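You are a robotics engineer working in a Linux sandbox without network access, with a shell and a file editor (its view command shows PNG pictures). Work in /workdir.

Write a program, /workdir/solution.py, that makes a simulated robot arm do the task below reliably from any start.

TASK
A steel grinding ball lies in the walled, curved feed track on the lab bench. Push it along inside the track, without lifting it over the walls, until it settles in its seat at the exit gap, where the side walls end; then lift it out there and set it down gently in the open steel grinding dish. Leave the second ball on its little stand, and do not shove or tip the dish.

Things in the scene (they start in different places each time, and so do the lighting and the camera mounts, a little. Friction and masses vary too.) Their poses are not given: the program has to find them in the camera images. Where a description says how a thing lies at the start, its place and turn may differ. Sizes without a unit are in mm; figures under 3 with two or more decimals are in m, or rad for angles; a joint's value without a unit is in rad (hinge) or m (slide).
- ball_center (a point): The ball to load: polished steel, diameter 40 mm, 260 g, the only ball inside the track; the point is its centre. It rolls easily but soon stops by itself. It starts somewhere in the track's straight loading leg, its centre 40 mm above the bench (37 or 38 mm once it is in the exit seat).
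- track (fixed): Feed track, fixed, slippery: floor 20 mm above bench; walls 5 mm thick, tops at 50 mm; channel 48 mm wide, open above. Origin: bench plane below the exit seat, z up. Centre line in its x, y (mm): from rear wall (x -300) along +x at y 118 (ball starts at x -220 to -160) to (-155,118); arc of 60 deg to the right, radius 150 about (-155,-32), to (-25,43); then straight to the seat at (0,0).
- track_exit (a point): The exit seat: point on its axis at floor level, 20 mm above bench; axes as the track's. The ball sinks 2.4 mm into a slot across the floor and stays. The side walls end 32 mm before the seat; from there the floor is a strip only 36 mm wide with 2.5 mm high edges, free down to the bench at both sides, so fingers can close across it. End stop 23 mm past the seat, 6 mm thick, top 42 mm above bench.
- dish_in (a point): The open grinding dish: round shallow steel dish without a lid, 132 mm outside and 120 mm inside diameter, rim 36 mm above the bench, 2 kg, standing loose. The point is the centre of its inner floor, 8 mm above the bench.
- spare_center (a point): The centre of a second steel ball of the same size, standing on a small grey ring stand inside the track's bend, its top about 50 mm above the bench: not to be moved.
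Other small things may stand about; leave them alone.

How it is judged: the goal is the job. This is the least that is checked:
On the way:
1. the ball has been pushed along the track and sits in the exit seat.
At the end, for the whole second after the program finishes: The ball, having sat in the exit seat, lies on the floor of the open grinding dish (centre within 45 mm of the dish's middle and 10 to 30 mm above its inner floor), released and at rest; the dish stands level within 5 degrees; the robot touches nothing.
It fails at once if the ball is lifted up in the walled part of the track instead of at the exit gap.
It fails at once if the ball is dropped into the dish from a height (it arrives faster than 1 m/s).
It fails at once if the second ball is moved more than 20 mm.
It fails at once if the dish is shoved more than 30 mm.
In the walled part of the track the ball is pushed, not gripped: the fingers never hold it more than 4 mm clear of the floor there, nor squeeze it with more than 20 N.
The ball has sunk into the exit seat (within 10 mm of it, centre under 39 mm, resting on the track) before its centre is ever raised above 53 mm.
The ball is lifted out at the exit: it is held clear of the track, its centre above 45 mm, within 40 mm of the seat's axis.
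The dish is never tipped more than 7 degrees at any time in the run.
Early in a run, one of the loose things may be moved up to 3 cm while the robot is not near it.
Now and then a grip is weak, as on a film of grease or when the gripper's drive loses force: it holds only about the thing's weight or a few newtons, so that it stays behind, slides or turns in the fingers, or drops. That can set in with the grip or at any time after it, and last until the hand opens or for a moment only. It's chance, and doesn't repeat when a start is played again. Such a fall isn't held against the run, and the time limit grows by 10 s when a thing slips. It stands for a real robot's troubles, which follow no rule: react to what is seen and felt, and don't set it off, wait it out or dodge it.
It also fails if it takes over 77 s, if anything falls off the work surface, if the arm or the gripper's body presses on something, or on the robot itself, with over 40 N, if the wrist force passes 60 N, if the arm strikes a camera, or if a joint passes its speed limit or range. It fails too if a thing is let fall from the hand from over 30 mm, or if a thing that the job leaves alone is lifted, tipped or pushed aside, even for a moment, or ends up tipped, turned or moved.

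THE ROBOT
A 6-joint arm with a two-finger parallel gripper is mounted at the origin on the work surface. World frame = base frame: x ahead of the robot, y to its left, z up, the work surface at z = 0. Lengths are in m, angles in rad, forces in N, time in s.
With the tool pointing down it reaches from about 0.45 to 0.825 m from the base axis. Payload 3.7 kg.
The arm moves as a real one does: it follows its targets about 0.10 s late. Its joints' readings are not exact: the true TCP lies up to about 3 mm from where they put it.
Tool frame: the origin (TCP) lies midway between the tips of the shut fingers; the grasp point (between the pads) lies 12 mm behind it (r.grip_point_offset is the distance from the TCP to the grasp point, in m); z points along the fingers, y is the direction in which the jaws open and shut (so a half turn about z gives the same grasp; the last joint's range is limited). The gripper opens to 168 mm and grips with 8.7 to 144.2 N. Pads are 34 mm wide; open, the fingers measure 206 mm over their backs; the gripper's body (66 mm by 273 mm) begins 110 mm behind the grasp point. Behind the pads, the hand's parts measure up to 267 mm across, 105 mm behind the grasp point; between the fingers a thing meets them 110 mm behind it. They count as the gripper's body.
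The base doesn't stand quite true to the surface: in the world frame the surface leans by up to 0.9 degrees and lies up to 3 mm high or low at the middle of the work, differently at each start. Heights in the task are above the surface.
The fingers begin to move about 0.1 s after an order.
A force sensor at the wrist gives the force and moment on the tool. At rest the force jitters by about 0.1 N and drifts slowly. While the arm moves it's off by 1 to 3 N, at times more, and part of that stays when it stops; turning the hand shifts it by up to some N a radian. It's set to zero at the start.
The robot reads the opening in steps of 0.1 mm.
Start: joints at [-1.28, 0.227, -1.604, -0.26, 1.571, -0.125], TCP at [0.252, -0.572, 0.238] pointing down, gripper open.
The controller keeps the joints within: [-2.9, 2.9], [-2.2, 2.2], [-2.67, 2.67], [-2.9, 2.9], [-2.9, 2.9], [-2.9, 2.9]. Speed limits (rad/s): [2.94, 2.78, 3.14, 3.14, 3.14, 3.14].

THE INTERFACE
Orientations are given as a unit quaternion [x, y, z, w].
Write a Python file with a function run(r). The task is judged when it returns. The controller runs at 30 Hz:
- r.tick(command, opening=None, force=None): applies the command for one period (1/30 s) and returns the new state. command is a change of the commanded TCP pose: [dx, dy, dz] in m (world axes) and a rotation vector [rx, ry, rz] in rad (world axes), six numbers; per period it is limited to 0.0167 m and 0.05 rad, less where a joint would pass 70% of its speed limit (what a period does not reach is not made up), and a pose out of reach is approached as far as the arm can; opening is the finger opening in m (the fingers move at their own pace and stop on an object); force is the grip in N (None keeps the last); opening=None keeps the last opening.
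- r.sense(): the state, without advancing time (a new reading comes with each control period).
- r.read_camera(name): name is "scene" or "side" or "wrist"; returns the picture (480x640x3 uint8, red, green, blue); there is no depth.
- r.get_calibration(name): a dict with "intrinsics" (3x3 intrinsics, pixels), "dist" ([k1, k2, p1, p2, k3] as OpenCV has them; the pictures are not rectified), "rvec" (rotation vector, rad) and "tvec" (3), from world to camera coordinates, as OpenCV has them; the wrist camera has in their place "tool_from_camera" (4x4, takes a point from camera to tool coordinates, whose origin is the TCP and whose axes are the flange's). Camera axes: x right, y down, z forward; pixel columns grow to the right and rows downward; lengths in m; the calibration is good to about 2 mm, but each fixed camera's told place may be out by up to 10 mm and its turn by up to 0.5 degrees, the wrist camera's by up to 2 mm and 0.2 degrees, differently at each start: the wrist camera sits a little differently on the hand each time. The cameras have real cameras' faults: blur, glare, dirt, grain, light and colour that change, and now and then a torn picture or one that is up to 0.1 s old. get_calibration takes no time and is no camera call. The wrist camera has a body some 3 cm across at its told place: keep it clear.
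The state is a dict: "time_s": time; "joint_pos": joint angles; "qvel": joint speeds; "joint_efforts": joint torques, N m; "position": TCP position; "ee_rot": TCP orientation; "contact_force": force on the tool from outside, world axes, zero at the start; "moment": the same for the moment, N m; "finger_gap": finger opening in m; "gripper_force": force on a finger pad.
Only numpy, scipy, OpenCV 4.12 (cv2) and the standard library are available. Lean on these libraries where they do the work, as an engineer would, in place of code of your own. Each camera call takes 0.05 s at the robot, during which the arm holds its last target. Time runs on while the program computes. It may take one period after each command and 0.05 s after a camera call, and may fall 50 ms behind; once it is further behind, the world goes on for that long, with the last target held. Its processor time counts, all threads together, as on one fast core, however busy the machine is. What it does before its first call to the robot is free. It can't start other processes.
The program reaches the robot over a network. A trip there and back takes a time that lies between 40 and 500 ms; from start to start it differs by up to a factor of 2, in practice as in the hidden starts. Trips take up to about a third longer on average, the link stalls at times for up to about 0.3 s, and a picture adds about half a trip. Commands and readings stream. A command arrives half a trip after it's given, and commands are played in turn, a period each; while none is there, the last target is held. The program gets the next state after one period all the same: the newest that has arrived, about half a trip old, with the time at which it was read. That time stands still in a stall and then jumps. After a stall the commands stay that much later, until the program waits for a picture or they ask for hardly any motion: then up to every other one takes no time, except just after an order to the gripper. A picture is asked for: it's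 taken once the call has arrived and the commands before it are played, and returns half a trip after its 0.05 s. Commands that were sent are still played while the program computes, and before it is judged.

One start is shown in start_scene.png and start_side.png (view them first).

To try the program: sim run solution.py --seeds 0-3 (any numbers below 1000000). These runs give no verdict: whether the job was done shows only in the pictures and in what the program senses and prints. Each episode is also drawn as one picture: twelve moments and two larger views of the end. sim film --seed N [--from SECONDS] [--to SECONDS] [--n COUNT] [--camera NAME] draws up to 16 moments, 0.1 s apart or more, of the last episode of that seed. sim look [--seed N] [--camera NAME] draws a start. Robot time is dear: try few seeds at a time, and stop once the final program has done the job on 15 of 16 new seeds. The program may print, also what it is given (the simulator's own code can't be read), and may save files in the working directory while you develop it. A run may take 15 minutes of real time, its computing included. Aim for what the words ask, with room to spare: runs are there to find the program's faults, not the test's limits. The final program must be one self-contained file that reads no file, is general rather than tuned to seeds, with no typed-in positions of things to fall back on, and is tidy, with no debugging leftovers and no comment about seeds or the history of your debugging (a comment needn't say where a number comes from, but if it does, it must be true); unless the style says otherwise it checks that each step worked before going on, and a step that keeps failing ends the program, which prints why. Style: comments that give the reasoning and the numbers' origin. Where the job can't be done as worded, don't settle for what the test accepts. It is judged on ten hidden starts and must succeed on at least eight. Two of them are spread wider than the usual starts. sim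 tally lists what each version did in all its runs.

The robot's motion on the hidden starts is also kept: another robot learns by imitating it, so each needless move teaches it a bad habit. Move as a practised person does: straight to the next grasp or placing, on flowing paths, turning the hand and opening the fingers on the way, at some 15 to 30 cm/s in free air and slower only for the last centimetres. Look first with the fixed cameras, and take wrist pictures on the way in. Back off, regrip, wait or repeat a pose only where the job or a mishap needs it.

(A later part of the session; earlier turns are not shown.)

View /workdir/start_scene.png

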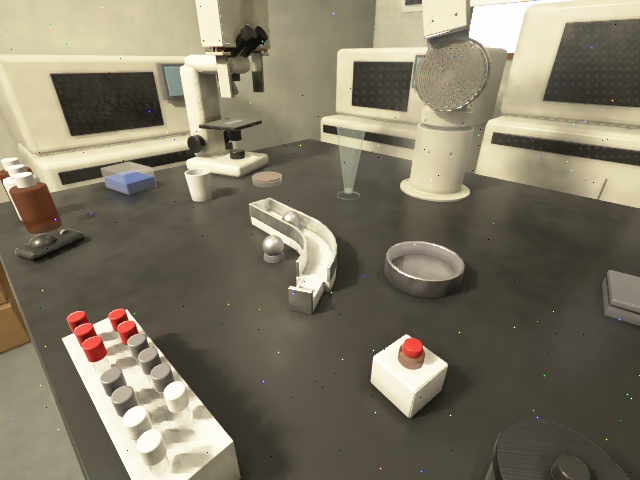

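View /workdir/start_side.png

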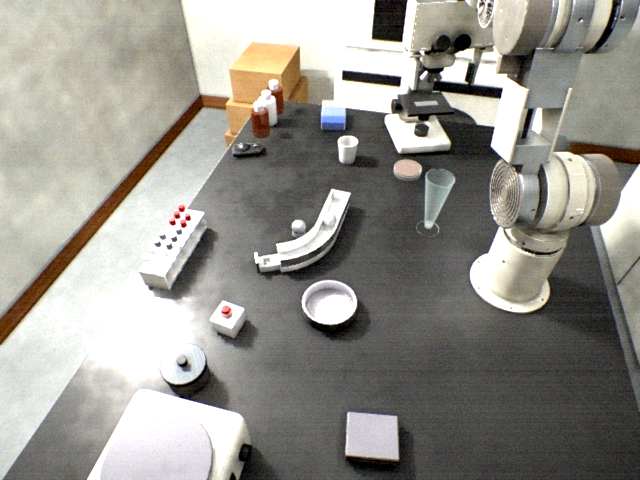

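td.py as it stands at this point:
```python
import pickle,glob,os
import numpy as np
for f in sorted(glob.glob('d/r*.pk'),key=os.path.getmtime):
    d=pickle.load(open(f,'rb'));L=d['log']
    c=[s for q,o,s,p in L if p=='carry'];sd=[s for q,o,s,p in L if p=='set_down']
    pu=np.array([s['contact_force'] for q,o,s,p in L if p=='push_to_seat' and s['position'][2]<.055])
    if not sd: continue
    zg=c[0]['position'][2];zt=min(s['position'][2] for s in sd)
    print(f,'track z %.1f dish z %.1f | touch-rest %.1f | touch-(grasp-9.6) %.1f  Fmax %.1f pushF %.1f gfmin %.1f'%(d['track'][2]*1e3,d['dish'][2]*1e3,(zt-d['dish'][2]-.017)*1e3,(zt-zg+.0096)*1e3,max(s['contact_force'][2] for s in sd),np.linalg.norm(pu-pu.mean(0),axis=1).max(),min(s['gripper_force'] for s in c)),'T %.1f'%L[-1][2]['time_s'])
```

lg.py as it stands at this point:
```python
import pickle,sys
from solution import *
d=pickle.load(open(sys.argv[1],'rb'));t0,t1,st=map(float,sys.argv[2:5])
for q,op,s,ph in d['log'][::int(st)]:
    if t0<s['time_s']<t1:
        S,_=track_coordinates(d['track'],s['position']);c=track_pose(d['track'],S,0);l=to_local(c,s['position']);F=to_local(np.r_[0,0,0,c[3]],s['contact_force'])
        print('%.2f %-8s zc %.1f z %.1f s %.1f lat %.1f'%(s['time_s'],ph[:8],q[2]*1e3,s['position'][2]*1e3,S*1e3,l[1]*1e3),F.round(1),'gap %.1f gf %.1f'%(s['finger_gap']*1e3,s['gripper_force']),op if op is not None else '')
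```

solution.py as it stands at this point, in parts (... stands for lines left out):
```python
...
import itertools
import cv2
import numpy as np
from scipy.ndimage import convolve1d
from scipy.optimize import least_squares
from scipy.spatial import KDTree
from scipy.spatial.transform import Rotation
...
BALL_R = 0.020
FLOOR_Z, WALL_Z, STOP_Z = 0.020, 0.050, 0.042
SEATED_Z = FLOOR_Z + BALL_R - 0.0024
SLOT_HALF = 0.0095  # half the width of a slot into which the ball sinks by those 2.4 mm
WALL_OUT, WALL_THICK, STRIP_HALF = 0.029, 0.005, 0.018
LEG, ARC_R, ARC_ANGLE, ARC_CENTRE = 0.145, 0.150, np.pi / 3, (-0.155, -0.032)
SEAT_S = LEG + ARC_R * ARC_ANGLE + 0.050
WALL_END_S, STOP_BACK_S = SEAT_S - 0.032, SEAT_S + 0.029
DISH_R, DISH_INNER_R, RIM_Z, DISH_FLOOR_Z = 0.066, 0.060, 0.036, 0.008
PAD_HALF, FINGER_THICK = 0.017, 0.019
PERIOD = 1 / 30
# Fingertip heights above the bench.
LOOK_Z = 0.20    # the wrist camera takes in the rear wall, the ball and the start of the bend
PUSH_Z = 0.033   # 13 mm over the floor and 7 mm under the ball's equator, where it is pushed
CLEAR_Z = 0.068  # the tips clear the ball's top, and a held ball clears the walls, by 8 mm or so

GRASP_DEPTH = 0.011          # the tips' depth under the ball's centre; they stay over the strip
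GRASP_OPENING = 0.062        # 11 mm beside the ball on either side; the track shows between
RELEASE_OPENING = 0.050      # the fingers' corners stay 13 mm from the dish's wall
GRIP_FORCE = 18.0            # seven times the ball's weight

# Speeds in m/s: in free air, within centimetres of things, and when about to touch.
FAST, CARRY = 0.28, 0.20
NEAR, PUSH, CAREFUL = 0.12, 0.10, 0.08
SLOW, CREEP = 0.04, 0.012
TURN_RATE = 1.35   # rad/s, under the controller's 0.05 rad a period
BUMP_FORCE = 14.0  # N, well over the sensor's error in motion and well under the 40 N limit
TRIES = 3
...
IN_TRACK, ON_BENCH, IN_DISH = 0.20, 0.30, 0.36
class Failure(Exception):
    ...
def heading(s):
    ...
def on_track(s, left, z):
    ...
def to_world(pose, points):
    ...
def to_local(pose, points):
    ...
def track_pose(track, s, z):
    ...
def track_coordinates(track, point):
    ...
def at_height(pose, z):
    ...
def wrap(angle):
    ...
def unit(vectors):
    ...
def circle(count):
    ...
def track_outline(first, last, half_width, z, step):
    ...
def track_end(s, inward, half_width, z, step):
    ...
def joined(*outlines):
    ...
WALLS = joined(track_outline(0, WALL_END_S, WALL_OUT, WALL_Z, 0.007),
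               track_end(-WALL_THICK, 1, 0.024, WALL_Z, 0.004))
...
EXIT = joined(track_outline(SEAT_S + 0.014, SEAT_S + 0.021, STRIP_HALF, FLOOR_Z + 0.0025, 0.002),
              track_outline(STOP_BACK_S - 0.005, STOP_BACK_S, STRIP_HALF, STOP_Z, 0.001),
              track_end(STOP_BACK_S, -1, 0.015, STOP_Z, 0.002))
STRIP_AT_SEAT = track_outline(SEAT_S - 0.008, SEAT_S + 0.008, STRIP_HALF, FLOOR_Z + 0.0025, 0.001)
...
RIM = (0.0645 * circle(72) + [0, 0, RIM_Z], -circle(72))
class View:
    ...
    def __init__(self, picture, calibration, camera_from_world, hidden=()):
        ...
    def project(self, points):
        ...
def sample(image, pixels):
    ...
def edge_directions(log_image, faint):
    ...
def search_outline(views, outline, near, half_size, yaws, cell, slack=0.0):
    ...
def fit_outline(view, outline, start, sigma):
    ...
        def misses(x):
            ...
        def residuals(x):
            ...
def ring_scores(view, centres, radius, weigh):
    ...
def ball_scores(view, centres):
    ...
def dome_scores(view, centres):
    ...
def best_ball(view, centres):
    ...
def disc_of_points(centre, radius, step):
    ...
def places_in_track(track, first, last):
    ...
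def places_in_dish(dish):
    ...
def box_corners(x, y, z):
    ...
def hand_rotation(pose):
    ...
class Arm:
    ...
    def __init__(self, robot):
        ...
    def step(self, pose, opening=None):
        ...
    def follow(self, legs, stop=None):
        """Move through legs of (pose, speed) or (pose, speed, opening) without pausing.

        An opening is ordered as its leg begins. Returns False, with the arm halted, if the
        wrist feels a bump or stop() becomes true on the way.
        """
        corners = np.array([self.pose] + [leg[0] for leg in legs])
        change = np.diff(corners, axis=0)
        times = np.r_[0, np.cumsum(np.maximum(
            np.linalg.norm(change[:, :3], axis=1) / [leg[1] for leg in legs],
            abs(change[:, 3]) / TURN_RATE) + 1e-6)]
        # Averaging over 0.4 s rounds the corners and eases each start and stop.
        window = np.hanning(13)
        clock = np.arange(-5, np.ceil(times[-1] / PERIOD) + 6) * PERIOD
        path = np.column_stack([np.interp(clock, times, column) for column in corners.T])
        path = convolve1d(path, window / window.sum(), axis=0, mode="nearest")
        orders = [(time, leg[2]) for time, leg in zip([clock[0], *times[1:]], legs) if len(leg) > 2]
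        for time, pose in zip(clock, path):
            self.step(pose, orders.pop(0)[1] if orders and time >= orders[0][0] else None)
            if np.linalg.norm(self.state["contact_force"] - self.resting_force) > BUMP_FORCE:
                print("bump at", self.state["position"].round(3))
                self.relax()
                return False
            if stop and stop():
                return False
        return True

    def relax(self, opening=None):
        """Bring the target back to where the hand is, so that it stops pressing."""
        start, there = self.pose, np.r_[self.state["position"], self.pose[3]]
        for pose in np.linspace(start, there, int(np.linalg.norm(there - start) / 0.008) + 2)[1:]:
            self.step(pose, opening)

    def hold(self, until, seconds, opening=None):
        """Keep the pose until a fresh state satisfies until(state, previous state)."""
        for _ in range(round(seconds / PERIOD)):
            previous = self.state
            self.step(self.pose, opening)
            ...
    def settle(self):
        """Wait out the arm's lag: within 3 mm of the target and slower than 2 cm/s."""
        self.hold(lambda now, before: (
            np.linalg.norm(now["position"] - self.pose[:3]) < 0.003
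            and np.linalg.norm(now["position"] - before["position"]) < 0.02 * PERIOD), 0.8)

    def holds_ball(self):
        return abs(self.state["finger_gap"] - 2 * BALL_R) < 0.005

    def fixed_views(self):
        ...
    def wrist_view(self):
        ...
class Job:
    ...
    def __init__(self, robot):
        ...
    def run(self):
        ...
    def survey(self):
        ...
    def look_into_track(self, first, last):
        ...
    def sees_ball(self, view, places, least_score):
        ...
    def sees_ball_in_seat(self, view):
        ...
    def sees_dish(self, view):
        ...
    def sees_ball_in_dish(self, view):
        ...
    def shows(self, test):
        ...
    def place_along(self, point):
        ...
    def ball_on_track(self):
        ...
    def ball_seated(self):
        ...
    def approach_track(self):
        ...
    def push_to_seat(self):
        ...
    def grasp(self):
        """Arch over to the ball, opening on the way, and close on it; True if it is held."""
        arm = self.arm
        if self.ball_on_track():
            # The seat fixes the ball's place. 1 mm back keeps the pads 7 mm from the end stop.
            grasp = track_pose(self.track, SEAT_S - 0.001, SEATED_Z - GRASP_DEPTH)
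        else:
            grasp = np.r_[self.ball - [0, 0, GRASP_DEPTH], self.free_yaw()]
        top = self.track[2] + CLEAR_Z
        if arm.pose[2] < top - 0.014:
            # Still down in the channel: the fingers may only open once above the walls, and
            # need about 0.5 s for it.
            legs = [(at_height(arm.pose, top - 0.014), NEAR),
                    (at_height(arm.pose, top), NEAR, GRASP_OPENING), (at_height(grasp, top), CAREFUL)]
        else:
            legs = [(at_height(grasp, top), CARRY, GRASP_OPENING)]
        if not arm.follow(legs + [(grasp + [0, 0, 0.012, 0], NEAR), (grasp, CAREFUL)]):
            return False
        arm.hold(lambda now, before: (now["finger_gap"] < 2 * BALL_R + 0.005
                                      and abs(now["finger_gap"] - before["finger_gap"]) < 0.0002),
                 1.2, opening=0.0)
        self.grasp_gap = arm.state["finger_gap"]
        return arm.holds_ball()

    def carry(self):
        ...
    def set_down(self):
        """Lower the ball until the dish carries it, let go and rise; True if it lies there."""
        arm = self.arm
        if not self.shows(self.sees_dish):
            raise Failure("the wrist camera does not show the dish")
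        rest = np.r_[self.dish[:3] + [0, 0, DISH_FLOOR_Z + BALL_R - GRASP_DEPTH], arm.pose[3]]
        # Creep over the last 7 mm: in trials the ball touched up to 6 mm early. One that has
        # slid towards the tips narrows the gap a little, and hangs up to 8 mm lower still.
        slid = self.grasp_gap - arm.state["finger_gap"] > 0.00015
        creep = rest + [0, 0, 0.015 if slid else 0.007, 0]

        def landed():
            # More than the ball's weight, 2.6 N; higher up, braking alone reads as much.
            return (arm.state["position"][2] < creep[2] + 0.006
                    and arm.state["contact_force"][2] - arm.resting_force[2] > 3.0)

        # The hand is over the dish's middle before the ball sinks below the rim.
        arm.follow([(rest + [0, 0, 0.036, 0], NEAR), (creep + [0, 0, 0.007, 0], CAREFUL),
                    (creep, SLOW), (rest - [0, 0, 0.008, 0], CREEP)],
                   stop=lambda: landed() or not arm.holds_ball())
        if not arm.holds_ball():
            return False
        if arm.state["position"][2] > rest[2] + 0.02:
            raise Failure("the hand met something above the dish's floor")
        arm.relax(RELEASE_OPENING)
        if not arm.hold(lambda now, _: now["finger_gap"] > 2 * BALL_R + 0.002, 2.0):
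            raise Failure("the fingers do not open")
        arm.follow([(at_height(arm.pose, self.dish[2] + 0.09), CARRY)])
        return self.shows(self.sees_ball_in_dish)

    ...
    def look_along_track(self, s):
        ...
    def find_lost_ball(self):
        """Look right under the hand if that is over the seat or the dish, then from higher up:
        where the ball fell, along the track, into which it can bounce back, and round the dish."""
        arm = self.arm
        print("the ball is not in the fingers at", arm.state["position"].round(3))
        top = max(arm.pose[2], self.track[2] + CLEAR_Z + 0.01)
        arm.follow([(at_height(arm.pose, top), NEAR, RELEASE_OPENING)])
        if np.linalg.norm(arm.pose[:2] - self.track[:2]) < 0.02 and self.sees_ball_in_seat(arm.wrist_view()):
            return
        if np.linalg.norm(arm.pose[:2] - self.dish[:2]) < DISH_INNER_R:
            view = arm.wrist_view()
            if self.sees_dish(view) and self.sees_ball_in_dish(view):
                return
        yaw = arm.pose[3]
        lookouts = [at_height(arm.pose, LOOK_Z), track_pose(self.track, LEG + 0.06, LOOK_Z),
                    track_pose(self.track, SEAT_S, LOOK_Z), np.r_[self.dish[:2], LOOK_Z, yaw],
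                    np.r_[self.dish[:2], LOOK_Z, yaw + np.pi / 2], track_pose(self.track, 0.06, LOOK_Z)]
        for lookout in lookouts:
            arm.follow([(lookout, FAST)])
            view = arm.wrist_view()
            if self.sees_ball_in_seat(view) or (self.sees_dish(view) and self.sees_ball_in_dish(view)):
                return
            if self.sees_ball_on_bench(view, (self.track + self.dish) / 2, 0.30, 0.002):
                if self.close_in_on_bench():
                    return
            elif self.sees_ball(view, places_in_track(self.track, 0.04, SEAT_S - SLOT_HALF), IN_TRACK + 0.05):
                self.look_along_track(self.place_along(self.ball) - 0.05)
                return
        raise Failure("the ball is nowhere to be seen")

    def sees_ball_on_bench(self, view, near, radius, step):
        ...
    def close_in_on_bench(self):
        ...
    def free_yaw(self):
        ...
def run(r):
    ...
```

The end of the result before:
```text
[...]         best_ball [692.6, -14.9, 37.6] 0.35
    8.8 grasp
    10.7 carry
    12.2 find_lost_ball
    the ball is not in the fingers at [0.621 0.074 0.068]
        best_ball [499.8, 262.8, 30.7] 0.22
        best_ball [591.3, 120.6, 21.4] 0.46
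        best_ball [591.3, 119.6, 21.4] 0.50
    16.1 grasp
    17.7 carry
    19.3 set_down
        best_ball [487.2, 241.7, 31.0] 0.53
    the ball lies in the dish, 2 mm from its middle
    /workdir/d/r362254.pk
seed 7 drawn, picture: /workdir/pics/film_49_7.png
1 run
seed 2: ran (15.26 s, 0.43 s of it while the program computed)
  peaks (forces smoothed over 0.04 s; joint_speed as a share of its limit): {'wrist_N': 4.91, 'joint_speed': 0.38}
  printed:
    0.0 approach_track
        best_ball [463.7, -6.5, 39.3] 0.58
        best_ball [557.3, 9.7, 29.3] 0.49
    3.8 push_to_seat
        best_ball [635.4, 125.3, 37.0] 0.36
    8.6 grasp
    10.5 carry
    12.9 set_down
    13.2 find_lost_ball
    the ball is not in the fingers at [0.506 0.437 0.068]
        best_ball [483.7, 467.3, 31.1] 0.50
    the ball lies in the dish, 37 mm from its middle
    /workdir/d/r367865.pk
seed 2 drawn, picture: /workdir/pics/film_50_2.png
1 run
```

```bash
cd /workdir; python3 - <<'E'
s=open('solution.py').read()
def rep(a,b):
    global s
    assert s.count(a)==1,a
    s=s.replace(a,b)
rep("""            if np.linalg.norm(self.state["contact_force"] - self.resting_force) > BUMP_FORCE:
                print("bump at", self.state["position"].round(3))
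                self.relax()
                return False
            if stop and stop():
                return False
        return True
""","""            if stop and stop():
                return False
            if self.bumped():
                print("bump at", self.state["position"].round(3))
                self.relax()
                return False
        return True

    def bumped(self):
        \"\"\"A force against or across the motion. One along it is no obstacle: a ball that
        slips out during the lift pushes the hand upwards.\"\"\"
        force = self.state["contact_force"] - self.resting_force
        ahead = unit(self.pose[:3] - self.state["position"])
        return np.linalg.norm(force - max(force @ ahead, 0) * ahead) > BUMP_FORCE
""")
rep("""        return abs(self.state["finger_gap"] - 2 * BALL_R) < 0.005""","""        \"\"\"On the ball the gap reads 39 mm; without it the fingers go on to HOLD_OPENING.\"\"\"
        return abs(self.state["finger_gap"] - 2 * BALL_R) < 0.0025""")
rep("1.2, opening=0.0)","1.2, opening=HOLD_OPENING)")
rep("""(now["finger_gap"] < 2 * BALL_R + 0.005""","""(now["finger_gap"] < 2 * BALL_R + 0.002""")
rep("RELEASE_OPENING = 0.050 ","HOLD_OPENING = 0.035         # not zero, or the fingers would snap shut on top of a lost ball\nRELEASE_OPENING = 0.050 ")
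rep("""        arm.follow([(rest + [0, 0, 0.036, 0], NEAR), (creep""","""        arm.follow([(rest + [0, 0, 0.036, 0], CAREFUL), (creep""")
rep("""        if not arm.holds_ball():
            return False
        if arm.state""","""        if not arm.holds_ball():
            arm.relax(RELEASE_OPENING)  # or the lagging hand would follow the ball down onto it
            return False
        if arm.state""")
open('solution.py','w').write(s)
E
cat > hook2.py <<'E'
_st={'n':0}
def HOOK(rec,opening,force):
    if rec.phase==PH and _st['n']<1000:
        z=rec.job.arm.pose[2]
        if (z<ZZ if PH=='set_down' else z>ZZ) or _st['n']:
            _st['n']+=1
            if _st['n']==1: return 0.043,force
            if _st['n']==NN: _st['n']=1000;return HOLD_OPENING,force
    return opening,force
E
for a in "9 set_down 0.062 4" "2 carry 0.030 6"; do set -- $a; (cat solution.py tail.py hook2.py; echo "PH='$2';ZZ=$3;NN=$4") > dev2.py; sim run dev2.py --seeds $1 | grep -v -E "search_out|fit_out"; done; python3 td.py | tail -2;  python3 lg.py d/r358811.pk 10.4 14.4 1 | cut -c1-100| awk 'NR<10||/set_down|find/'
```

```text
seed 9: ran (15.57 s, 0.51 s of it while the program computed)
  peaks (forces smoothed over 0.04 s; joint_speed as a share of its limit): {'wrist_N': 5.21, 'joint_speed': 0.32}
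  printed:
    0.0 approach_track
        best_ball [498.6, -88.6, 40.9] 0.48
        best_ball [582.9, -51.6, 30.9] 0.50
    4.1 push_to_seat
        best_ball [606.5, 93.4, 38.5] 0.29
    8.8 grasp
    10.7 carry
    12.3 set_down
    13.3 find_lost_ball
    the ball is not in the fingers at [0.531 0.253 0.041]
        best_ball [526.8, 247.3, 25.5] 0.61
    the ball lies in the dish, 8 mm from its middle
    /workdir/d/r358811.pk
seed 9 drawn, picture: /workdir/pics/film_51_9.png
1 run
seed 2: ran (20.02 s, 0.42 s of it while the program computed)
  peaks (forces smoothed over 0.04 s; joint_speed as a share of its limit): {'wrist_N': 12.45, 'joint_speed': 0.38}
  printed:
    0.0 approach_track
        best_ball [463.7, -6.5, 39.3] 0.58
        best_ball [557.3, 9.7, 29.3] 0.49
    3.8 push_to_seat
        best_ball [635.4, 125.3, 37.0] 0.36
    8.6 grasp
    10.5 carry
    11.0 find_lost_ball
    the ball is not in the fingers at [0.634 0.125 0.043]
        best_ball [636.7, 125.3, 37.1] 0.35
    11.8 push_to_seat
    11.8 grasp
    13.0 carry
    15.5 set_down
        best_ball [500.6, 430.5, 30.8] 0.55
    the ball lies in the dish, 2 mm from its middle
    /workdir/d/r367865.pk
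seed 2 drawn, picture: /workdir/pics/film_52_2.png
1 run
d/r358811.pk track z 0.9 dish z -2.5 | touch-rest 26.1 | touch-(grasp-9.6) 21.7  Fmax 0.3 pushF 4.0 gfmin 18.0 T 14.0
d/r367865.pk track z -0.5 dish z 2.8 | touch-rest 0.6 | touch-(grasp-9.6) 2.7  Fmax 14.1 pushF 2.2 gfmin 0.0 T 18.5
10.41 grasp    zc 27.5 z 27.5 s 351.0 lat 0.1 [ 0.   0.2 -0.3] gap 62.0 gf 0.0 
10.45 grasp    zc 27.5 z 27.8 s 351.0 lat 0.0 [-0.2  0.5 -0.4] gap 60.9 gf 0.0 
10.48 grasp    zc 27.5 z 28.0 s 351.0 lat -0.0 [-0.2  0.5 -0.4] gap 57.7 gf 0.0 
10.51 grasp    zc 27.5 z 28.2 s 351.0 lat -0.1 [-0.3  0.5 -0.4] gap 54.7 gf 0.0 
10.54 grasp    zc 27.5 z 28.3 s 351.5 lat -0.1 [-0.2  0.5 -0.3] gap 50.0 gf 0.0 
10.58 grasp    zc 27.5 z 28.4 s 351.5 lat -0.2 [-0.2  0.4 -0.4] gap 43.9 gf 0.0 
10.62 grasp    zc 27.5 z 28.4 s 351.5 lat -0.1 [0.9 3.4 0.1] gap 39.5 gf 4.9 
10.65 grasp    zc 27.5 z 28.4 s 351.5 lat -0.2 [-0.1  1.8  0.8] gap 39.1 gf 18.0 
10.68 grasp    zc 27.5 z 28.4 s 351.5 lat -0.2 [-0.3  1.8  0.9] gap 39.1 gf 18.0 
12.38 set_down zc 68.9 z 68.4 s 375.5 lat 187.2 [ 0.5  2.7 -3.2] gap 39.1 gf 18.0 
12.42 set_down zc 68.9 z 68.5 s 375.5 lat 187.7 [-0.3  2.2 -3. ] gap 39.1 gf 18.0 
12.57 set_down zc 68.9 z 68.5 s 375.5 lat 186.5 [-0.4  0.  -3. ] gap 39.1 gf 18.0 
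12.61 set_down zc 68.8 z 68.6 s 375.5 lat 186.1 [-0.3  0.1 -3.4] gap 39.1 gf 18.0 
12.64 set_down zc 68.7 z 68.7 s 375.5 lat 185.9 [-0.3  0.1 -3.3] gap 39.1 gf 18.0 
12.68 set_down zc 68.4 z 68.8 s 376.0 lat 185.8 [-0.3  0.2 -3.1] gap 39.1 gf 18.0 
12.71 set_down zc 67.8 z 68.8 s 376.0 lat 185.7 [-0.2  0.  -3.2] gap 39.1 gf 18.0 
12.74 set_down zc 66.9 z 68.9 s 376.0 lat 185.7 [-0.4  0.1 -3.3] gap 39.1 gf 18.0 
12.77 set_down zc 65.6 z 69.0 s 376.0 lat 185.7 [-0.6  0.2 -3.7] gap 39.1 gf 18.0 
12.81 set_down zc 64.0 z 69.3 s 376.5 lat 185.4 [-0.9  0.8 -3. ] gap 39.1 gf 18.0 
12.84 set_down zc 62.0 z 69.4 s 377.0 lat 185.1 [-0.5  0.7 -2.6] gap 39.1 gf 18.0 
12.88 set_down zc 59.9 z 69.2 s 377.5 lat 184.4 [-0.1  0.7 -1.7] gap 39.1 gf 18.0 
12.91 set_down zc 57.7 z 68.4 s 378.0 lat 183.6 [-0.   0.8 -1.2] gap 39.1 gf 18.0 0.043
12.94 set_down zc 55.4 z 67.1 s 378.0 lat 182.6 [-0.3  0.5 -1.3] gap 39.1 gf 18.0 
12.97 set_down zc 53.0 z 65.0 s 377.5 lat 181.5 [ 0.1  0.7 -1.6] gap 39.1 gf 18.0 
13.01 set_down zc 50.6 z 62.5 s 377.0 lat 180.2 [ 0.1  0.5 -2.2] gap 39.1 gf 18.0 0.035
13.03 set_down zc 48.0 z 60.4 s 376.5 lat 179.3 [-0.1  0.6 -2.9] gap 39.8 gf 1.5 
13.07 set_down zc 45.5 z 56.9 s 376.0 lat 177.7 [-0.4  0.9  0. ] gap 41.6 gf 0.0 
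13.10 set_down zc 42.9 z 54.8 s 375.5 lat 176.8 [-0.6  0.7  0.1] gap 42.2 gf 0.0 
13.13 set_down zc 40.2 z 52.0 s 375.5 lat 175.9 [-1.3 -0.2  0.3] gap 42.0 gf 0.0 
13.18 set_down zc 37.6 z 48.6 s 375.0 lat 175.1 [-1.8 -0.5 -0.1] gap 38.7 gf 0.0 
13.21 set_down zc 35.2 z 45.9 s 375.0 lat 174.7 [-1.7 -0.9 -0.1] gap 36.8 gf 0.0 
13.23 set_down zc 40.5 z 43.9 s 375.0 lat 174.6 [-1.2 -1.  -0.1] gap 36.0 gf 0.0 0.05
13.28 set_down zc 45.9 z 40.6 s 374.5 lat 174.6 [ 0.1 -0.2  0.3] gap 35.5 gf 0.0 0.05
13.31 find_los zc 45.9 z 37.9 s 374.0 lat 174.7 [ 0.5 -0.5 -1.2] gap 35.2 gf 0.2 0.05
13.34 find_los zc 45.9 z 36.2 s 373.0 lat 175.0 [ 0.2 -2.  -0.5] gap 35.1 gf 2.1 
13.37 find_los zc 46.2 z 36.2 s 371.5 lat 175.1 [-1.7  0.5 -4.1] gap 35.6 gf 0.3 
13.41 find_los zc 46.7 z 38.4 s 371.5 lat 175.3 [-2.5  1.4 -3.3] gap 39.4 gf 0.0 
13.44 find_los zc 47.7 z 41.6 s 372.5 lat 175.0 [-1.2  1.6 -0.9] gap 43.6 gf 0.0 
13.47 find_los zc 49.4 z 45.0 s 374.0 lat 174.6 [-0.2  1.3  0.9] gap 46.8 gf 0.0 
13.51 find_los zc 51.7 z 47.6 s 375.0 lat 174.2 [0.6 0.2 1.3] gap 48.4 gf 0.0 
13.54 find_los zc 54.7 z 49.4 s 376.0 lat 174.1 [0.6 0.4 1.2] gap 49.2 gf 0.0 
13.57 find_los zc 58.2 z 50.5 s 375.5 lat 174.1 [ 0.2  0.6 -0.4] gap 49.6 gf 0.0 
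13.60 find_los zc 61.9 z 51.1 s 375.5 lat 174.2 [ 0.2  0.5 -1. ] gap 49.7 gf 0.0 
13.64 find_los zc 65.7 z 52.6 s 374.5 lat 174.4 [-0.4  0.1 -1.8] gap 49.9 gf 0.0 
13.67 find_los zc 69.2 z 53.9 s 374.0 lat 174.6 [-0.4  0.3 -2.4] gap 50.0 gf 0.0 
13.71 find_los zc 72.3 z 57.3 s 373.5 lat 174.7 [-0.6 -0.1 -2.3] gap 50.0 gf 0.0 
13.74 find_los zc 74.8 z 60.8 s 373.5 lat 174.7 [ 0.3  0.7 -1.9] gap 50.0 gf 0.0 
13.78 find_los zc 76.6 z 64.9 s 374.0 lat 174.6 [-0.4  0.9 -0.2] gap 50.0 gf 0.0 
13.81 find_los zc 77.8 z 69.1 s 374.5 lat 174.5 [-0.   0.2  0. ] gap 50.0 gf 0.0 
13.84 find_los zc 78.5 z 73.1 s 375.0 lat 174.3 [-0.2  0.5  0.4] gap 50.0 gf 0.0 
13.88 find_los zc 78.8 z 76.6 s 376.0 lat 174.2 [0.1 0.5 1.8] gap 50.0 gf 0.0 
13.90 find_los zc 78.8 z 78.6 s 376.0 lat 174.1 [-0.1 -0.1  1.6] gap 50.0 gf 0.0 
13.94 find_los zc 78.9 z 80.9 s 376.5 lat 174.0 [-0.2  0.1  1.7] gap 50.0 gf 0.0 
13.97 find_los zc 78.9 z 81.6 s 376.5 lat 174.1 [0.2 0.  1.5] gap 50.0 gf 0.0 
14.01 find_los zc 78.9 z 81.6 s 376.0 lat 174.2 [-0.2  0.4  0.9] gap 50.0 gf 0.0 
14.04 find_los zc 78.9 z 81.1 s 375.5 lat 174.3 [-0.3  0.6 -0.1] gap 50.0 gf 0.0
```

```bash
cd /workdir; sed -i 's/^CLEAR_Z = 0.068 .*/CLEAR_Z = 0.072  # the tips clear the ball'"'"'s top, and a held ball clears the walls, by over 10 mm/; s/top - 0.014/top - 0.018/g' solution.py; sed -n 1,385p solution.py; python3 -m pyflakes solution.py; awk 'length>110' solution.py
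```

```text
"""Push the steel ball along the feed track into its seat, then set it down in the dish.

The two fixed cameras place the track and the dish to a centimetre or two; one wrist picture
before each close move brings that to a few millimetres. The ball is pushed with the shut
fingers, jaws across the channel and wrist camera ahead, so that at the exit the hand is
already turned for the grasp. Lengths are in m; a pose is [x, y, z, yaw] in the world frame.
"""
import itertools

import cv2
import numpy as np
from scipy.ndimage import convolve1d
from scipy.optimize import least_squares
from scipy.spatial import KDTree
from scipy.spatial.transform import Rotation

cv2.setNumThreads(1)

# Sizes from the task description. A place on the track is given by s, the length of centre
# line from the rear wall.
BALL_R = 0.020
FLOOR_Z, WALL_Z, STOP_Z = 0.020, 0.050, 0.042
SEATED_Z = FLOOR_Z + BALL_R - 0.0024
SLOT_HALF = 0.0095  # half the width of a slot into which the ball sinks by those 2.4 mm
WALL_OUT, WALL_THICK, STRIP_HALF = 0.029, 0.005, 0.018
LEG, ARC_R, ARC_ANGLE, ARC_CENTRE = 0.145, 0.150, np.pi / 3, (-0.155, -0.032)
SEAT_S = LEG + ARC_R * ARC_ANGLE + 0.050
WALL_END_S, STOP_BACK_S = SEAT_S - 0.032, SEAT_S + 0.029
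DISH_R, DISH_INNER_R, RIM_Z, DISH_FLOOR_Z = 0.066, 0.060, 0.036, 0.008
PAD_HALF, FINGER_THICK = 0.017, 0.019
PERIOD = 1 / 30

# Fingertip heights above the bench.
LOOK_Z = 0.20    # the wrist camera takes in the rear wall, the ball and the start of the bend
PUSH_Z = 0.033   # 13 mm over the floor and 7 mm under the ball's equator, where it is pushed
CLEAR_Z = 0.072  # the tips clear the ball's top, and a held ball clears the walls, by over 10 mm

GRASP_DEPTH = 0.011          # the tips' depth under the ball's centre; they stay over the strip
GRASP_OPENING = 0.062        # 11 mm beside the ball on either side; the track shows between
HOLD_OPENING = 0.035         # not zero, or the fingers would snap shut on top of a lost ball
RELEASE_OPENING = 0.050      # the fingers' corners stay 13 mm from the dish's wall
GRIP_FORCE = 18.0            # seven times the ball's weight

# Speeds in m/s: in free air, within centimetres of things, and when about to touch.
FAST, CARRY = 0.28, 0.20
NEAR, PUSH, CAREFUL = 0.12, 0.10, 0.08
SLOW, CREEP = 0.04, 0.012
TURN_RATE = 1.35   # rad/s, under the controller's 0.05 rad a period
BUMP_FORCE = 14.0  # N, well over the sensor's error in motion and well under the 40 N limit
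TRIES = 3

# Least silhouette scores that count as a ball, each set between the scores that trial pictures
# gave with and without one. Walls and shadows hide much of the silhouette in the track.
IN_TRACK, ON_BENCH, IN_DISH = 0.20, 0.30, 0.36


class Failure(Exception):
    """A step did not work and cannot be put right."""


# ---------------------------------------------------------------------------- geometry

def heading(s):
    """Direction of the centre line in the track's frame."""
    return -np.clip((s - LEG) / ARC_R, 0, ARC_ANGLE)


def on_track(s, left, z):
    """Points in the track's frame, `left` of the centre line and z above the bench."""
    s, left, z = np.broadcast_arrays(s, left, z)
    turned = -heading(s)
    straight = s - LEG - turned * ARC_R
    radius = ARC_R + left
    return np.stack([ARC_CENTRE[0] + radius * np.sin(turned) + straight * np.cos(turned),
                     ARC_CENTRE[1] + radius * np.cos(turned) - straight * np.sin(turned), z], -1)


def to_world(pose, points):
    return points @ Rotation.from_euler("z", pose[3]).as_matrix().T + pose[:3]


def to_local(pose, points):
    return (points - pose[:3]) @ Rotation.from_euler("z", pose[3]).as_matrix()


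def track_pose(track, s, z):
    """Hand pose over the centre line, facing the exit."""
    return np.r_[to_world(track, on_track(s, 0, z)), track[3] + heading(s)]


def track_coordinates(track, point):
    """s of the nearest point of the centre line, and the level distance from it."""
    s = np.arange(0, STOP_BACK_S, 0.0005)
    distance = np.linalg.norm((on_track(s, 0, 0) - to_local(track, point))[:, :2], axis=1)
    return s[distance.argmin()], distance.min()


def at_height(pose, z):
    return np.r_[pose[:2], z, pose[3]]


def wrap(angle):
    return (angle + np.pi) % (2 * np.pi) - np.pi


def unit(vectors):
    return vectors / (np.linalg.norm(vectors, axis=-1, keepdims=True) + 1e-9)


def circle(count):
    angle = np.arange(count) * 2 * np.pi / count
    return np.c_[np.cos(angle), np.sin(angle), np.zeros(count)]


def track_outline(first, last, half_width, z, step):
    """Edge points down both sides of the track, and their inward normals."""
    s = np.tile(np.arange(first, last, step), 2)
    points = on_track(s, np.repeat([-half_width, half_width], len(s) // 2), z)
    return points, unit(on_track(s, 0, z) - points)


def track_end(s, inward, half_width, z, step):
    """Edge points across the track; inward is +1 if the track lies towards greater s."""
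    left = np.arange(-half_width, half_width + 1e-6, step)
    points = on_track(s, left, z)
    return points, unit(on_track(s + inward * 0.001, left, z) - points)


def joined(*outlines):
    return tuple(np.vstack(part) for part in zip(*outlines))


# An outline is (points, inward normals) along top edges that are brighter inside than outside:
# beyond them lies either the dark bench or a shaded outer face.
WALLS = joined(track_outline(0, WALL_END_S, WALL_OUT, WALL_Z, 0.007),
               track_end(-WALL_THICK, 1, 0.024, WALL_Z, 0.004))
# A seated ball hides most of the strip, so the exit is known by the end stop and the strip's end.
EXIT = joined(track_outline(SEAT_S + 0.014, SEAT_S + 0.021, STRIP_HALF, FLOOR_Z + 0.0025, 0.002),
              track_outline(STOP_BACK_S - 0.005, STOP_BACK_S, STRIP_HALF, STOP_Z, 0.001),
              track_end(STOP_BACK_S, -1, 0.015, STOP_Z, 0.002))
STRIP_AT_SEAT = track_outline(SEAT_S - 0.008, SEAT_S + 0.008, STRIP_HALF, FLOOR_Z + 0.0025, 0.001)
# The rim looks 1.5 mm smaller than DISH_R: with this radius the dish's fitted height agrees
# with the height at which the ball was felt to touch down in trials.
RIM = (0.0645 * circle(72) + [0, 0, RIM_Z], -circle(72))


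# ---------------------------------------------------------------------------- vision

class View:
    """One picture, with its camera's model. `hidden` lists point sets that block the view."""

    def __init__(self, picture, calibration, camera_from_world, hidden=()):
        self.matrix = np.asarray(calibration["intrinsics"])
        self.dist = np.asarray(calibration["dist"])
        self.rotation, self.shift = camera_from_world[:3, :3], camera_from_world[:3, 3]
        self.eye = -self.rotation.T @ self.shift
        # The median takes out hot pixels; the logarithm makes contrast independent of the light.
        gray = cv2.medianBlur(cv2.cvtColor(picture, cv2.COLOR_RGB2GRAY), 3).astype(np.float32)
        self.gray = cv2.GaussianBlur(gray, (0, 0), 0.8)
        self.log = np.log(self.gray + 20)
        self.free = np.ones_like(gray)
        for points in hidden:
            hull = cv2.convexHull(self.project(points).astype(np.int32))
            cv2.fillConvexPoly(self.free, hull, 0)
        self.free = cv2.erode(self.free, np.ones((7, 7)), borderValue=0)

    def project(self, points):
        """Pixels of world points. Written out because cv2.projectPoints also builds a Jacobian,
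        which takes too long on whole grids."""
        camera = points @ self.rotation.T + self.shift
        depth = np.maximum(camera[..., 2], 1e-3)
        x, y = camera[..., 0] / depth, camera[..., 1] / depth
        k1, k2, p1, p2, k3 = self.dist
        r2 = np.minimum(x * x + y * y, 1.5)  # the polynomial folds back far outside the picture
        radial = 1 + r2 * (k1 + r2 * (k2 + r2 * k3))
        bent = np.stack([x * radial + 2 * p1 * x * y + p2 * (r2 + 2 * x * x),
                         y * radial + 2 * p2 * x * y + p1 * (r2 + 2 * y * y)], -1)
        return bent * self.matrix.diagonal()[:2] + self.matrix[:2, 2]


def sample(image, pixels):
    """Interpolated values at a two-dimensional array of pixels; zero outside the picture."""
    return cv2.remap(image, pixels.astype(np.float32), None, cv2.INTER_LINEAR)


def edge_directions(log_image, faint):
    """Gradient whose length levels off at one above `faint`, so that glare counts no extra."""
    gradient = np.dstack([cv2.Sobel(log_image, cv2.CV_32F, 1, 0, scale=1 / 8),
                          cv2.Sobel(log_image, cv2.CV_32F, 0, 1, scale=1 / 8)])
    return gradient / (cv2.magnitude(gradient[..., 0], gradient[..., 1])[..., None] + faint)


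def search_outline(views, outline, near, half_size, yaws, cell, slack=0.0):
    """Try a level outline at every cell and yaw around the pose `near`; returns (pose, score).

    Each picture is redrawn as seen from straight above at the outline's height, where the
    outline has its true shape. The cameras may disagree about the place by `slack` each.
    """
    points, normals = outline
    middle = points.mean(0)
    pad = int(np.linalg.norm(points - middle, axis=1).max() / cell) + 2
    half = int(half_size / cell)
    size = 2 * half + 1
    steps = np.arange(-half - pad, half + pad + 1) * cell
    grid = np.dstack([*np.meshgrid(steps, steps), np.zeros((len(steps),) * 2)])
    grid += to_world(near, middle)
    directions = circle(16)[:, :2].astype(np.float32)
    evidence = []
    for view in views:
        pixels = view.project(grid)
        edges = edge_directions(sample(view.log, pixels), 0.04)
        edges *= cv2.erode(sample(view.free, pixels), np.ones((3, 3)))[..., None]
        along = np.tensordot(directions, edges, (1, 2))
        evidence.append(along * along * along / ((edges * edges).sum(2) + 1e-6))

    reach = int(slack / cell)
    disc = cv2.getStructuringElement(cv2.MORPH_ELLIPSE, (2 * reach + 1,) * 2)
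    best_score, best_pose = -np.inf, None
    for yaw in near[3] + np.asarray(yaws):
        turn = np.array([0, 0, 0, yaw])
        offsets = np.round(to_world(turn, points - middle)[:, :2] / cell).astype(int) + pad
        facing = (to_world(turn, normals)[:, :2] @ directions.T).argmax(1)
        votes = np.zeros((len(views), size, size), np.float32)
        for vote, planes in zip(votes, evidence):
            for (i, j), k in zip(offsets, facing):
                vote += planes[k, j:j + size, i:i + size]
        _, score, _, (i, j) = cv2.minMaxLoc(sum(cv2.dilate(vote, disc) for vote in votes))
        if score > best_score:
            j, i = max(j - reach, 0), max(i - reach, 0)
            window = votes[:, j:j + 2 * reach + 1, i:i + 2 * reach + 1]
            peaks = [cv2.minMaxLoc(vote)[3] for vote in window]
            centre = np.mean([grid[pad + j + dj, pad + i + di] for di, dj in peaks], 0)
            best_score, best_pose = score, np.r_[centre - to_world(turn, middle), yaw]
    return best_pose, best_score / (len(points) * len(views))


def fit_outline(view, outline, start, sigma):
    """Fit an outline to the picture's edges to a fraction of a pixel.

    sigma says how far each part of the pose `start` is trusted. Returns the pose and the
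    share of the visible outline that lies on an edge.
    """
    points, normals = outline
    state = np.r_[start, 0.0]  # the last entry: how many pixels bright things bleed outwards
    prior, sigma = state.copy(), np.r_[sigma, 0.4]
    for reach in (7, 3):
        pixels = view.project(to_world(state, points))
        along = view.project(to_world(state, points + 1e-3 * np.cross(normals, [0, 0, 1]))) - pixels
        inward = unit(along[:, ::-1] * [1, -1])
        towards = view.project(to_world(state, points + 1e-3 * normals)) - pixels
        inward *= np.sign((inward * towards).sum(1))[:, None]
        steps = np.arange(-reach, reach + 0.1, 0.25)
        probes = pixels[:, None] + steps[:, None] * inward[:, None]
        rise = sample(view.gray, probes + inward[:, None]) - sample(view.gray, probes - inward[:, None])
        visible = sample(view.free, probes).min(1) > 0.99
        found = visible & (rise.max(1) > 6)
        if found.sum() < 12:
            return start, 0.0
        edge = probes[np.arange(len(points)), rise.argmax(1)][found]

        def misses(x):
            offset = view.project(to_world(x, points[found])) - edge
            return (offset * inward[found]).sum(1) - x[4]

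        def residuals(x):
            # arctan caps the pull of stray edges. Neighbouring points share their errors,
            # so each counts as if it were good to 1.5 pixels only.
            return np.r_[np.arctan(misses(x)) / 1.5, (x - prior) / sigma]

        state = least_squares(residuals, state, x_scale=sigma, method="lm", max_nfev=60).x
    return state[:4], np.count_nonzero(abs(misses(state)) < 1.2) / visible.sum()


def ring_scores(view, centres, radius, weigh):
    """Mean edge evidence on a ring facing the camera around each centre.

    weigh turns the cosine between the gradient and the outward direction into evidence.
    """
    edges = edge_directions(view.log, 0.01)
    ring = radius * circle(48)
    scores = []
    for chunk in np.array_split(centres, len(centres) // 4000 + 1):  # cv2.remap limits the size
        ray = unit(chunk - view.eye)
        first = unit(np.cross(ray, view.rotation[0]))
        spokes = ring[:, :1] * first[:, None] + ring[:, 1:2] * np.cross(ray, first)[:, None]
        pixels = view.project(chunk[:, None] + spokes)
        outward = unit(pixels - view.project(chunk)[:, None])
        gradient = sample(edges, pixels)
        length = np.linalg.norm(gradient, axis=2) + 1e-6
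        evidence = length * weigh((gradient * outward).sum(2) / length)
        free = sample(view.free, pixels)
        scores.append((evidence * free).sum(1) / np.maximum(free.sum(1), 0.7 * len(ring)))
    return np.concatenate(scores)


def ball_scores(view, centres):
    """How much of a ball's silhouette shows around each centre: 0 by chance, 1 at best."""
    # Polished steel is lighter than its ground here and darker there, so the power is even;
    # 0.196 is the mean of cos^16, which is what grain alone would score.
    return ring_scores(view, centres, BALL_R, lambda cos: (cos ** 16 - 0.196) / (1 - 0.196))


def dome_scores(view, centres):
    """How evenly the picture brightens towards each centre. In trials a ball over the dark
    bench scored 0.5 or more, and the flat caps and knobs near the dish 0.35 or less."""
    return np.mean([ring_scores(view, centres, part * BALL_R, np.negative) for part in (0.5, 0.7)], 0)


def best_ball(view, centres):
    scores = ball_scores(view, centres)
    return centres[scores.argmax()], scores.max()


def disc_of_points(centre, radius, step):
    steps = np.arange(-radius, radius + step / 2, step)
    x, y = (a.ravel() for a in np.meshgrid(steps, steps))
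    return (centre + np.c_[x, y, np.zeros_like(x)])[np.hypot(x, y) <= radius]


def places_in_track(track, first, last):
    """Where the ball's centre can be in the channel, from s = first to last."""
    s, left = (a.ravel() for a in np.meshgrid(np.arange(first, last, 0.001),
                                              np.linspace(-0.005, 0.005, 11)))
    z = np.where(abs(s - SEAT_S) < 0.005, SEATED_Z, FLOOR_Z + BALL_R)
    return to_world(track, on_track(s, left, z))


def places_in_dish(dish):
    return disc_of_points(dish[:3] + [0, 0, DISH_FLOOR_Z + BALL_R], DISH_INNER_R - BALL_R + 0.002, 0.001)


def box_corners(x, y, z):
    return np.array(list(itertools.product(x, y, z)))


# ---------------------------------------------------------------------------- the arm

def hand_rotation(pose):
    """Fingers down, tool x (the camera's side) along the yaw.

    Pointing straight down the arm reaches no nearer than about 0.45 m to its base, so nearer
    than that the hand leans its wrist, some 0.4 m above the tips, outwards.
    """
    lean = np.clip((0.44 - np.hypot(*pose[:2])) / 0.4, 0, 0.15)
    return (Rotation.from_rotvec(lean * unit(np.array([-pose[1], pose[0], 0])))
            * Rotation.from_euler("ZX", [pose[3], np.pi]))


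class Arm:
    """Streams smooth paths to the robot and takes its pictures."""

    def __init__(self, robot):
        self.robot = robot
        self.state = robot.sense()
        self.rotation = Rotation.from_quat(self.state["ee_rot"])
        ahead = self.rotation.apply([1, 0, 0])
        self.pose = np.r_[self.state["position"], np.arctan2(ahead[1], ahead[0])]  # as commanded
        self.resting_force = self.state["contact_force"]  # renewed at each wrist picture: it drifts

    def step(self, pose, opening=None):
        rotation = hand_rotation(pose)
        command = np.r_[pose[:3] - self.pose[:3], (rotation * self.rotation.inv()).as_rotvec()]
        self.state = self.robot.tick(command, opening=opening, force=GRIP_FORCE)
        self.pose, self.rotation = pose, rotation

    def follow(self, legs, stop=None):
        """Move through legs of (pose, speed) or (pose, speed, opening) without pausing.

        An opening is ordered as its leg begins. Returns False, with the arm halted, if the
        wrist feels a bump or stop() becomes true on the way.
        """
        corners = np.array([self.pose] + [leg[0] for leg in legs])
        change = np.diff(corners, axis=0)
        times = np.r_[0, np.cumsum(np.maximum(
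            np.linalg.norm(change[:, :3], axis=1) / [leg[1] for leg in legs],
            abs(change[:, 3]) / TURN_RATE) + 1e-6)]
        # Averaging over 0.4 s rounds the corners and eases each start and stop.
        window = np.hanning(13)
        clock = np.arange(-5, np.ceil(times[-1] / PERIOD) + 6) * PERIOD
        path = np.column_stack([np.interp(clock, times, column) for column in corners.T])
        path = convolve1d(path, window / window.sum(), axis=0, mode="nearest")
        orders = [(time, leg[2]) for time, leg in zip([clock[0], *times[1:]], legs) if len(leg) > 2]
        for time, pose in zip(clock, path):
            self.step(pose, orders.pop(0)[1] if orders and time >= orders[0][0] else None)
            if stop and stop():
```

```bash
cd /workdir; python3 - <<'E'
s=open('solution.py').read()
def rep(a,b):
    global s
    assert s.count(a)==1,a
    s=s.replace(a,b)
rep("= 0.20, 0.30, 0.36","= 0.17, 0.30, 0.36")
rep("IN_TRACK + 0.05","IN_TRACK + 0.08")
rep("""    Pointing straight down the arm reaches no nearer than about 0.45 m to its base, so nearer
    than that the hand leans its wrist, some 0.4 m above the tips, outwards.
""","""    Pointing straight down the arm reaches the bench no nearer than about 0.45 m to its base
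    (higher up, somewhat nearer), so inside that the hand leans its wrist outwards.
""")
rep("lean = np.clip((0.44 - np.hypot(*pose[:2])) / 0.4, 0, 0.15)","too_near = 0.45 - 0.3 * pose[2] - np.hypot(*pose[:2])\n    lean = np.clip(too_near / 0.4, 0, 0.15)  # the wrist is taken to be 0.4 m above the tips")
rep("within 3 mm of the target","within 4 mm of the target");rep("self.pose[:3]) < 0.003","self.pose[:3]) < 0.004")
rep("1.2, opening=HOLD","2.0, opening=HOLD")
open('solution.py','w').write(s)
E
cat solution.py tail.py > dev.py; mv d/r*.pk d/old/; sim run dev.py --seeds 100-107 | grep -v -E "drawn|search_out|_track$|grasp$|carry$"; python3 td.py
```

```text
seed 100: ran (17.67 s, 0.41 s of it while the program computed)
  peaks (forces smoothed over 0.04 s; joint_speed as a share of its limit): {'wrist_N': 19.42, 'joint_speed': 0.32}
  printed:
        fit_outline [707.3, -25.3, 0.4, 1178.6] 1.00
        fit_outline [707.4, -25.3, 0.3, 1178.5] 1.00
        fit_outline [713.2, -13.3, 0.6, 1175.2] 0.60
        best_ball [536.3, -129.9, 40.4] 0.32
        best_ball [633.1, -134.9, 30.4] 0.44
    3.8 push_to_seat
        fit_outline [705.4, -23.3, 0.2, 1178.5] 0.94
        fit_outline [705.4, -23.3, 0.2, 1178.5] 0.00
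        best_ball [705.4, -23.3, 37.8] 0.27
    13.0 set_down
        fit_outline [546.3, 326.0, -0.9, 0.0] 0.90
        best_ball [544.3, 325.0, 27.1] 0.69
    the ball lies in the dish, 2 mm from its middle
    /workdir/d/r304615.pk
seed 101: ran (17.47 s, 0.41 s of it while the program computed)
  peaks (forces smoothed over 0.04 s; joint_speed as a share of its limit): {'wrist_N': 13.02, 'joint_speed': 0.33}
  printed:
        fit_outline [606.7, 77.9, 1.4, 1510.6] 0.99
        fit_outline [606.8, 78.0, 1.5, 1510.3] 1.00
        fit_outline [606.7, 77.9, 1.3, 1510.6] 0.99
        best_ball [476.8, -116.5, 41.5] 0.51
        best_ball [575.0, -41.8, 31.5] 0.42
    3.9 push_to_seat
        fit_outline [605.2, 79.5, 1.4, 1510.8] 0.94
        fit_outline [605.1, 79.5, 1.4, 1510.8] 0.35
        best_ball [605.2, 79.5, 39.0] 0.42
    13.0 set_down
        fit_outline [532.3, 335.3, -2.1, 0.0] 0.95
        best_ball [532.3, 334.3, 25.9] 0.66
    the ball lies in the dish, 1 mm from its middle
    /workdir/d/r351945.pk
seed 102: ran (16.96 s, 0.44 s of it while the program computed)
  peaks (forces smoothed over 0.04 s; joint_speed as a share of its limit): {'wrist_N': 10.49, 'joint_speed': 0.38}
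  printed:
        fit_outline [590.8, 73.2, -3.8, 1333.4] 1.00
        fit_outline [590.6, 73.0, -3.7, 1334.2] 1.00
        fit_outline [590.9, 73.2, -3.7, 1333.3] 1.00
        best_ball [433.8, -74.0, 36.2] 0.29
        best_ball [543.2, -39.8, 26.2] 0.42
    3.9 push_to_seat
        fit_outline [590.1, 73.0, -3.7, 1333.2] 0.94
        fit_outline [590.0, 73.1, -3.7, 1333.2] 0.18
        best_ball [590.1, 73.0, 33.9] 0.35
    12.4 set_down
        fit_outline [644.3, 264.5, -0.6, 0.0] 0.96
        best_ball [645.3, 264.5, 27.4] 0.67
    the ball lies in the dish, 1 mm from its middle
    /workdir/d/r333841.pk
seed 103: ran (17.5 s, 0.42 s of it while the program computed)
  peaks (forces smoothed over 0.04 s; joint_speed as a share of its limit): {'wrist_N': 19.38, 'joint_speed': 0.36}
  printed:
        fit_outline [537.3, 94.5, -1.7, 1670.0] 1.00
        fit_outline [537.3, 94.6, -1.4, 1670.1] 0.99
        fit_outline [537.2, 94.7, -1.4, 1670.5] 1.00
        best_ball [436.6, -85.3, 38.3] 0.58
        best_ball [525.8, -30.5, 28.3] 0.33
    4.0 push_to_seat
        fit_outline [535.3, 95.1, -1.6, 1670.0] 0.94
        fit_outline [535.3, 95.1, -1.6, 1670.0] 0.06
        best_ball [535.3, 94.1, 36.0] 0.31
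    13.0 set_down
        fit_outline [369.3, 392.1, -2.2, 0.0] 0.87
        best_ball [369.3, 389.1, 25.8] 0.73
    the ball lies in the dish, 3 mm from its middle
    /workdir/d/r333548.pk
seed 104: ran (14.35 s, 0.38 s of it while the program computed)
  peaks (forces smoothed over 0.04 s; joint_speed as a share of its limit): {'wrist_N': 4.62, 'joint_speed': 0.34}
  printed:
        fit_outline [683.4, 127.8, 1.5, 1228.5] 1.00
        fit_outline [683.4, 127.8, 1.4, 1228.6] 1.00
        fit_outline [683.3, 127.9, 1.3, 1229.2] 1.00
        best_ball [506.2, -18.1, 41.5] 0.48
        best_ball [606.7, 17.9, 31.5] 0.47
    3.8 push_to_seat
        fit_outline [681.3, 129.8, 1.3, 1228.1] 0.94
        fit_outline [681.3, 129.8, 1.3, 1228.1] 0.18
        best_ball [678.3, 125.8, 38.9] 0.31
    12.3 find_lost_ball
    the ball is not in the fingers at [0.574 0.266 0.074]
        fit_outline [577.5, 267.6, 1.0, -0.0] 0.98
        best_ball [571.5, 267.6, 29.0] 0.68
    the ball lies in the dish, 6 mm from its middle
    /workdir/d/r362146.pk
seed 105: ran (17.28 s, 0.46 s of it while the program computed)
  peaks (forces smoothed over 0.04 s; joint_speed as a share of its limit): {'wrist_N': 12.38, 'joint_speed': 0.32}
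  printed:
        fit_outline [684.0, 173.0, 2.9, 1460.8] 0.99
        fit_outline [684.0, 173.1, 3.1, 1460.8] 0.99
        fit_outline [686.4, 189.6, 3.1, 1458.4] 0.72
        best_ball [544.2, -8.8, 42.9] 0.34
        best_ball [627.1, 33.7, 32.9] 0.34
    4.1 push_to_seat
        fit_outline [682.9, 172.3, 2.8, 1460.5] 0.92
        fit_outline [682.9, 172.4, 2.8, 1460.5] 0.15
        best_ball [682.9, 171.3, 40.4] 0.33
    12.6 set_down
        fit_outline [566.9, 302.2, 0.8, 0.0] 0.91
        best_ball [566.9, 299.2, 28.8] 0.73
    the ball lies in the dish, 3 mm from its middle
    /workdir/d/r373833.pk
seed 106: ran (17.32 s, 0.44 s of it while the program computed)
  peaks (forces smoothed over 0.04 s; joint_speed as a share of its limit): {'wrist_N': 11.87, 'joint_speed': 0.34}
  printed:
        fit_outline [661.7, 21.6, -1.2, 1430.0] 1.00
        fit_outline [661.5, 21.6, -1.4, 1430.6] 1.00
        fit_outline [661.7, 21.7, -0.8, 1429.6] 1.00
        best_ball [522.0, -123.2, 38.8] 0.44
        best_ball [624.5, -107.6, 28.8] 0.38
    4.2 push_to_seat
        fit_outline [660.1, 21.7, -0.8, 1429.8] 0.92
        fit_outline [660.1, 21.7, -0.8, 1429.8] 0.09
        best_ball [660.1, 20.7, 36.8] 0.39
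    12.7 set_down
        fit_outline [541.3, 232.3, 0.4, -0.0] 0.86
        best_ball [537.3, 231.3, 28.4] 0.53
    the ball lies in the dish, 4 mm from its middle
    /workdir/d/r368383.pk
seed 107: ran (18.29 s, 0.47 s of it while the program computed)
  peaks (forces smoothed over 0.04 s; joint_speed as a share of its limit): {'wrist_N': 18.42, 'joint_speed': 0.35}
  printed:
        fit_outline [645.0, -15.0, -0.1, 1598.7] 1.00
        fit_outline [644.8, -15.3, 1.1, 1599.6] 1.00
        fit_outline [645.0, -14.8, -0.0, 1598.5] 1.00
        best_ball [532.4, -209.2, 39.9] 0.51
        best_ball [611.1, -157.4, 29.9] 0.51
    4.0 push_to_seat
        fit_outline [645.3, -14.8, -0.2, 1598.5] 0.94
        fit_outline [645.3, -14.8, -0.2, 1598.5] 0.21
        best_ball [645.3, -14.8, 37.4] 0.35
    14.0 set_down
        fit_outline [378.5, 382.1, -2.5, 0.0] 0.86
        best_ball [377.5, 380.1, 25.5] 0.74
    the ball lies in the dish, 2 mm from its middle
    /workdir/d/r377276.pk
8 run
d/r333548.pk track z -1.6 dish z -2.2 | touch-rest 0.7 | touch-(grasp-9.6) -1.1  Fmax 20.1 pushF 2.1 gfmin 18.0 T 16.0
d/r351945.pk track z 1.4 dish z -2.1 | touch-rest 2.2 | touch-(grasp-9.6) -2.7  Fmax 15.7 pushF 2.7 gfmin 18.0 T 16.0
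d/r333841.pk track z -3.7 dish z -0.6 | touch-rest -0.7 | touch-(grasp-9.6) 1.3  Fmax 11.7 pushF 2.3 gfmin 18.0 T 15.4
d/r304615.pk track z 0.2 dish z -0.9 | touch-rest 2.9 | touch-(grasp-9.6) 1.0  Fmax 20.2 pushF 3.3 gfmin 18.0 T 16.1
d/r373833.pk track z 2.8 dish z 0.8 | touch-rest 3.1 | touch-(grasp-9.6) 0.3  Fmax 15.0 pushF 2.5 gfmin 18.0 T 15.8
d/r377276.pk track z -0.2 dish z -2.5 | touch-rest 2.8 | touch-(grasp-9.6) -0.4  Fmax 20.8 pushF 2.1 gfmin 18.0 T 16.8
d/r368383.pk track z -0.8 dish z 0.4 | touch-rest 0.6 | touch-(grasp-9.6) 0.9  Fmax 14.1 pushF 2.0 gfmin 18.0 T 15.8
```

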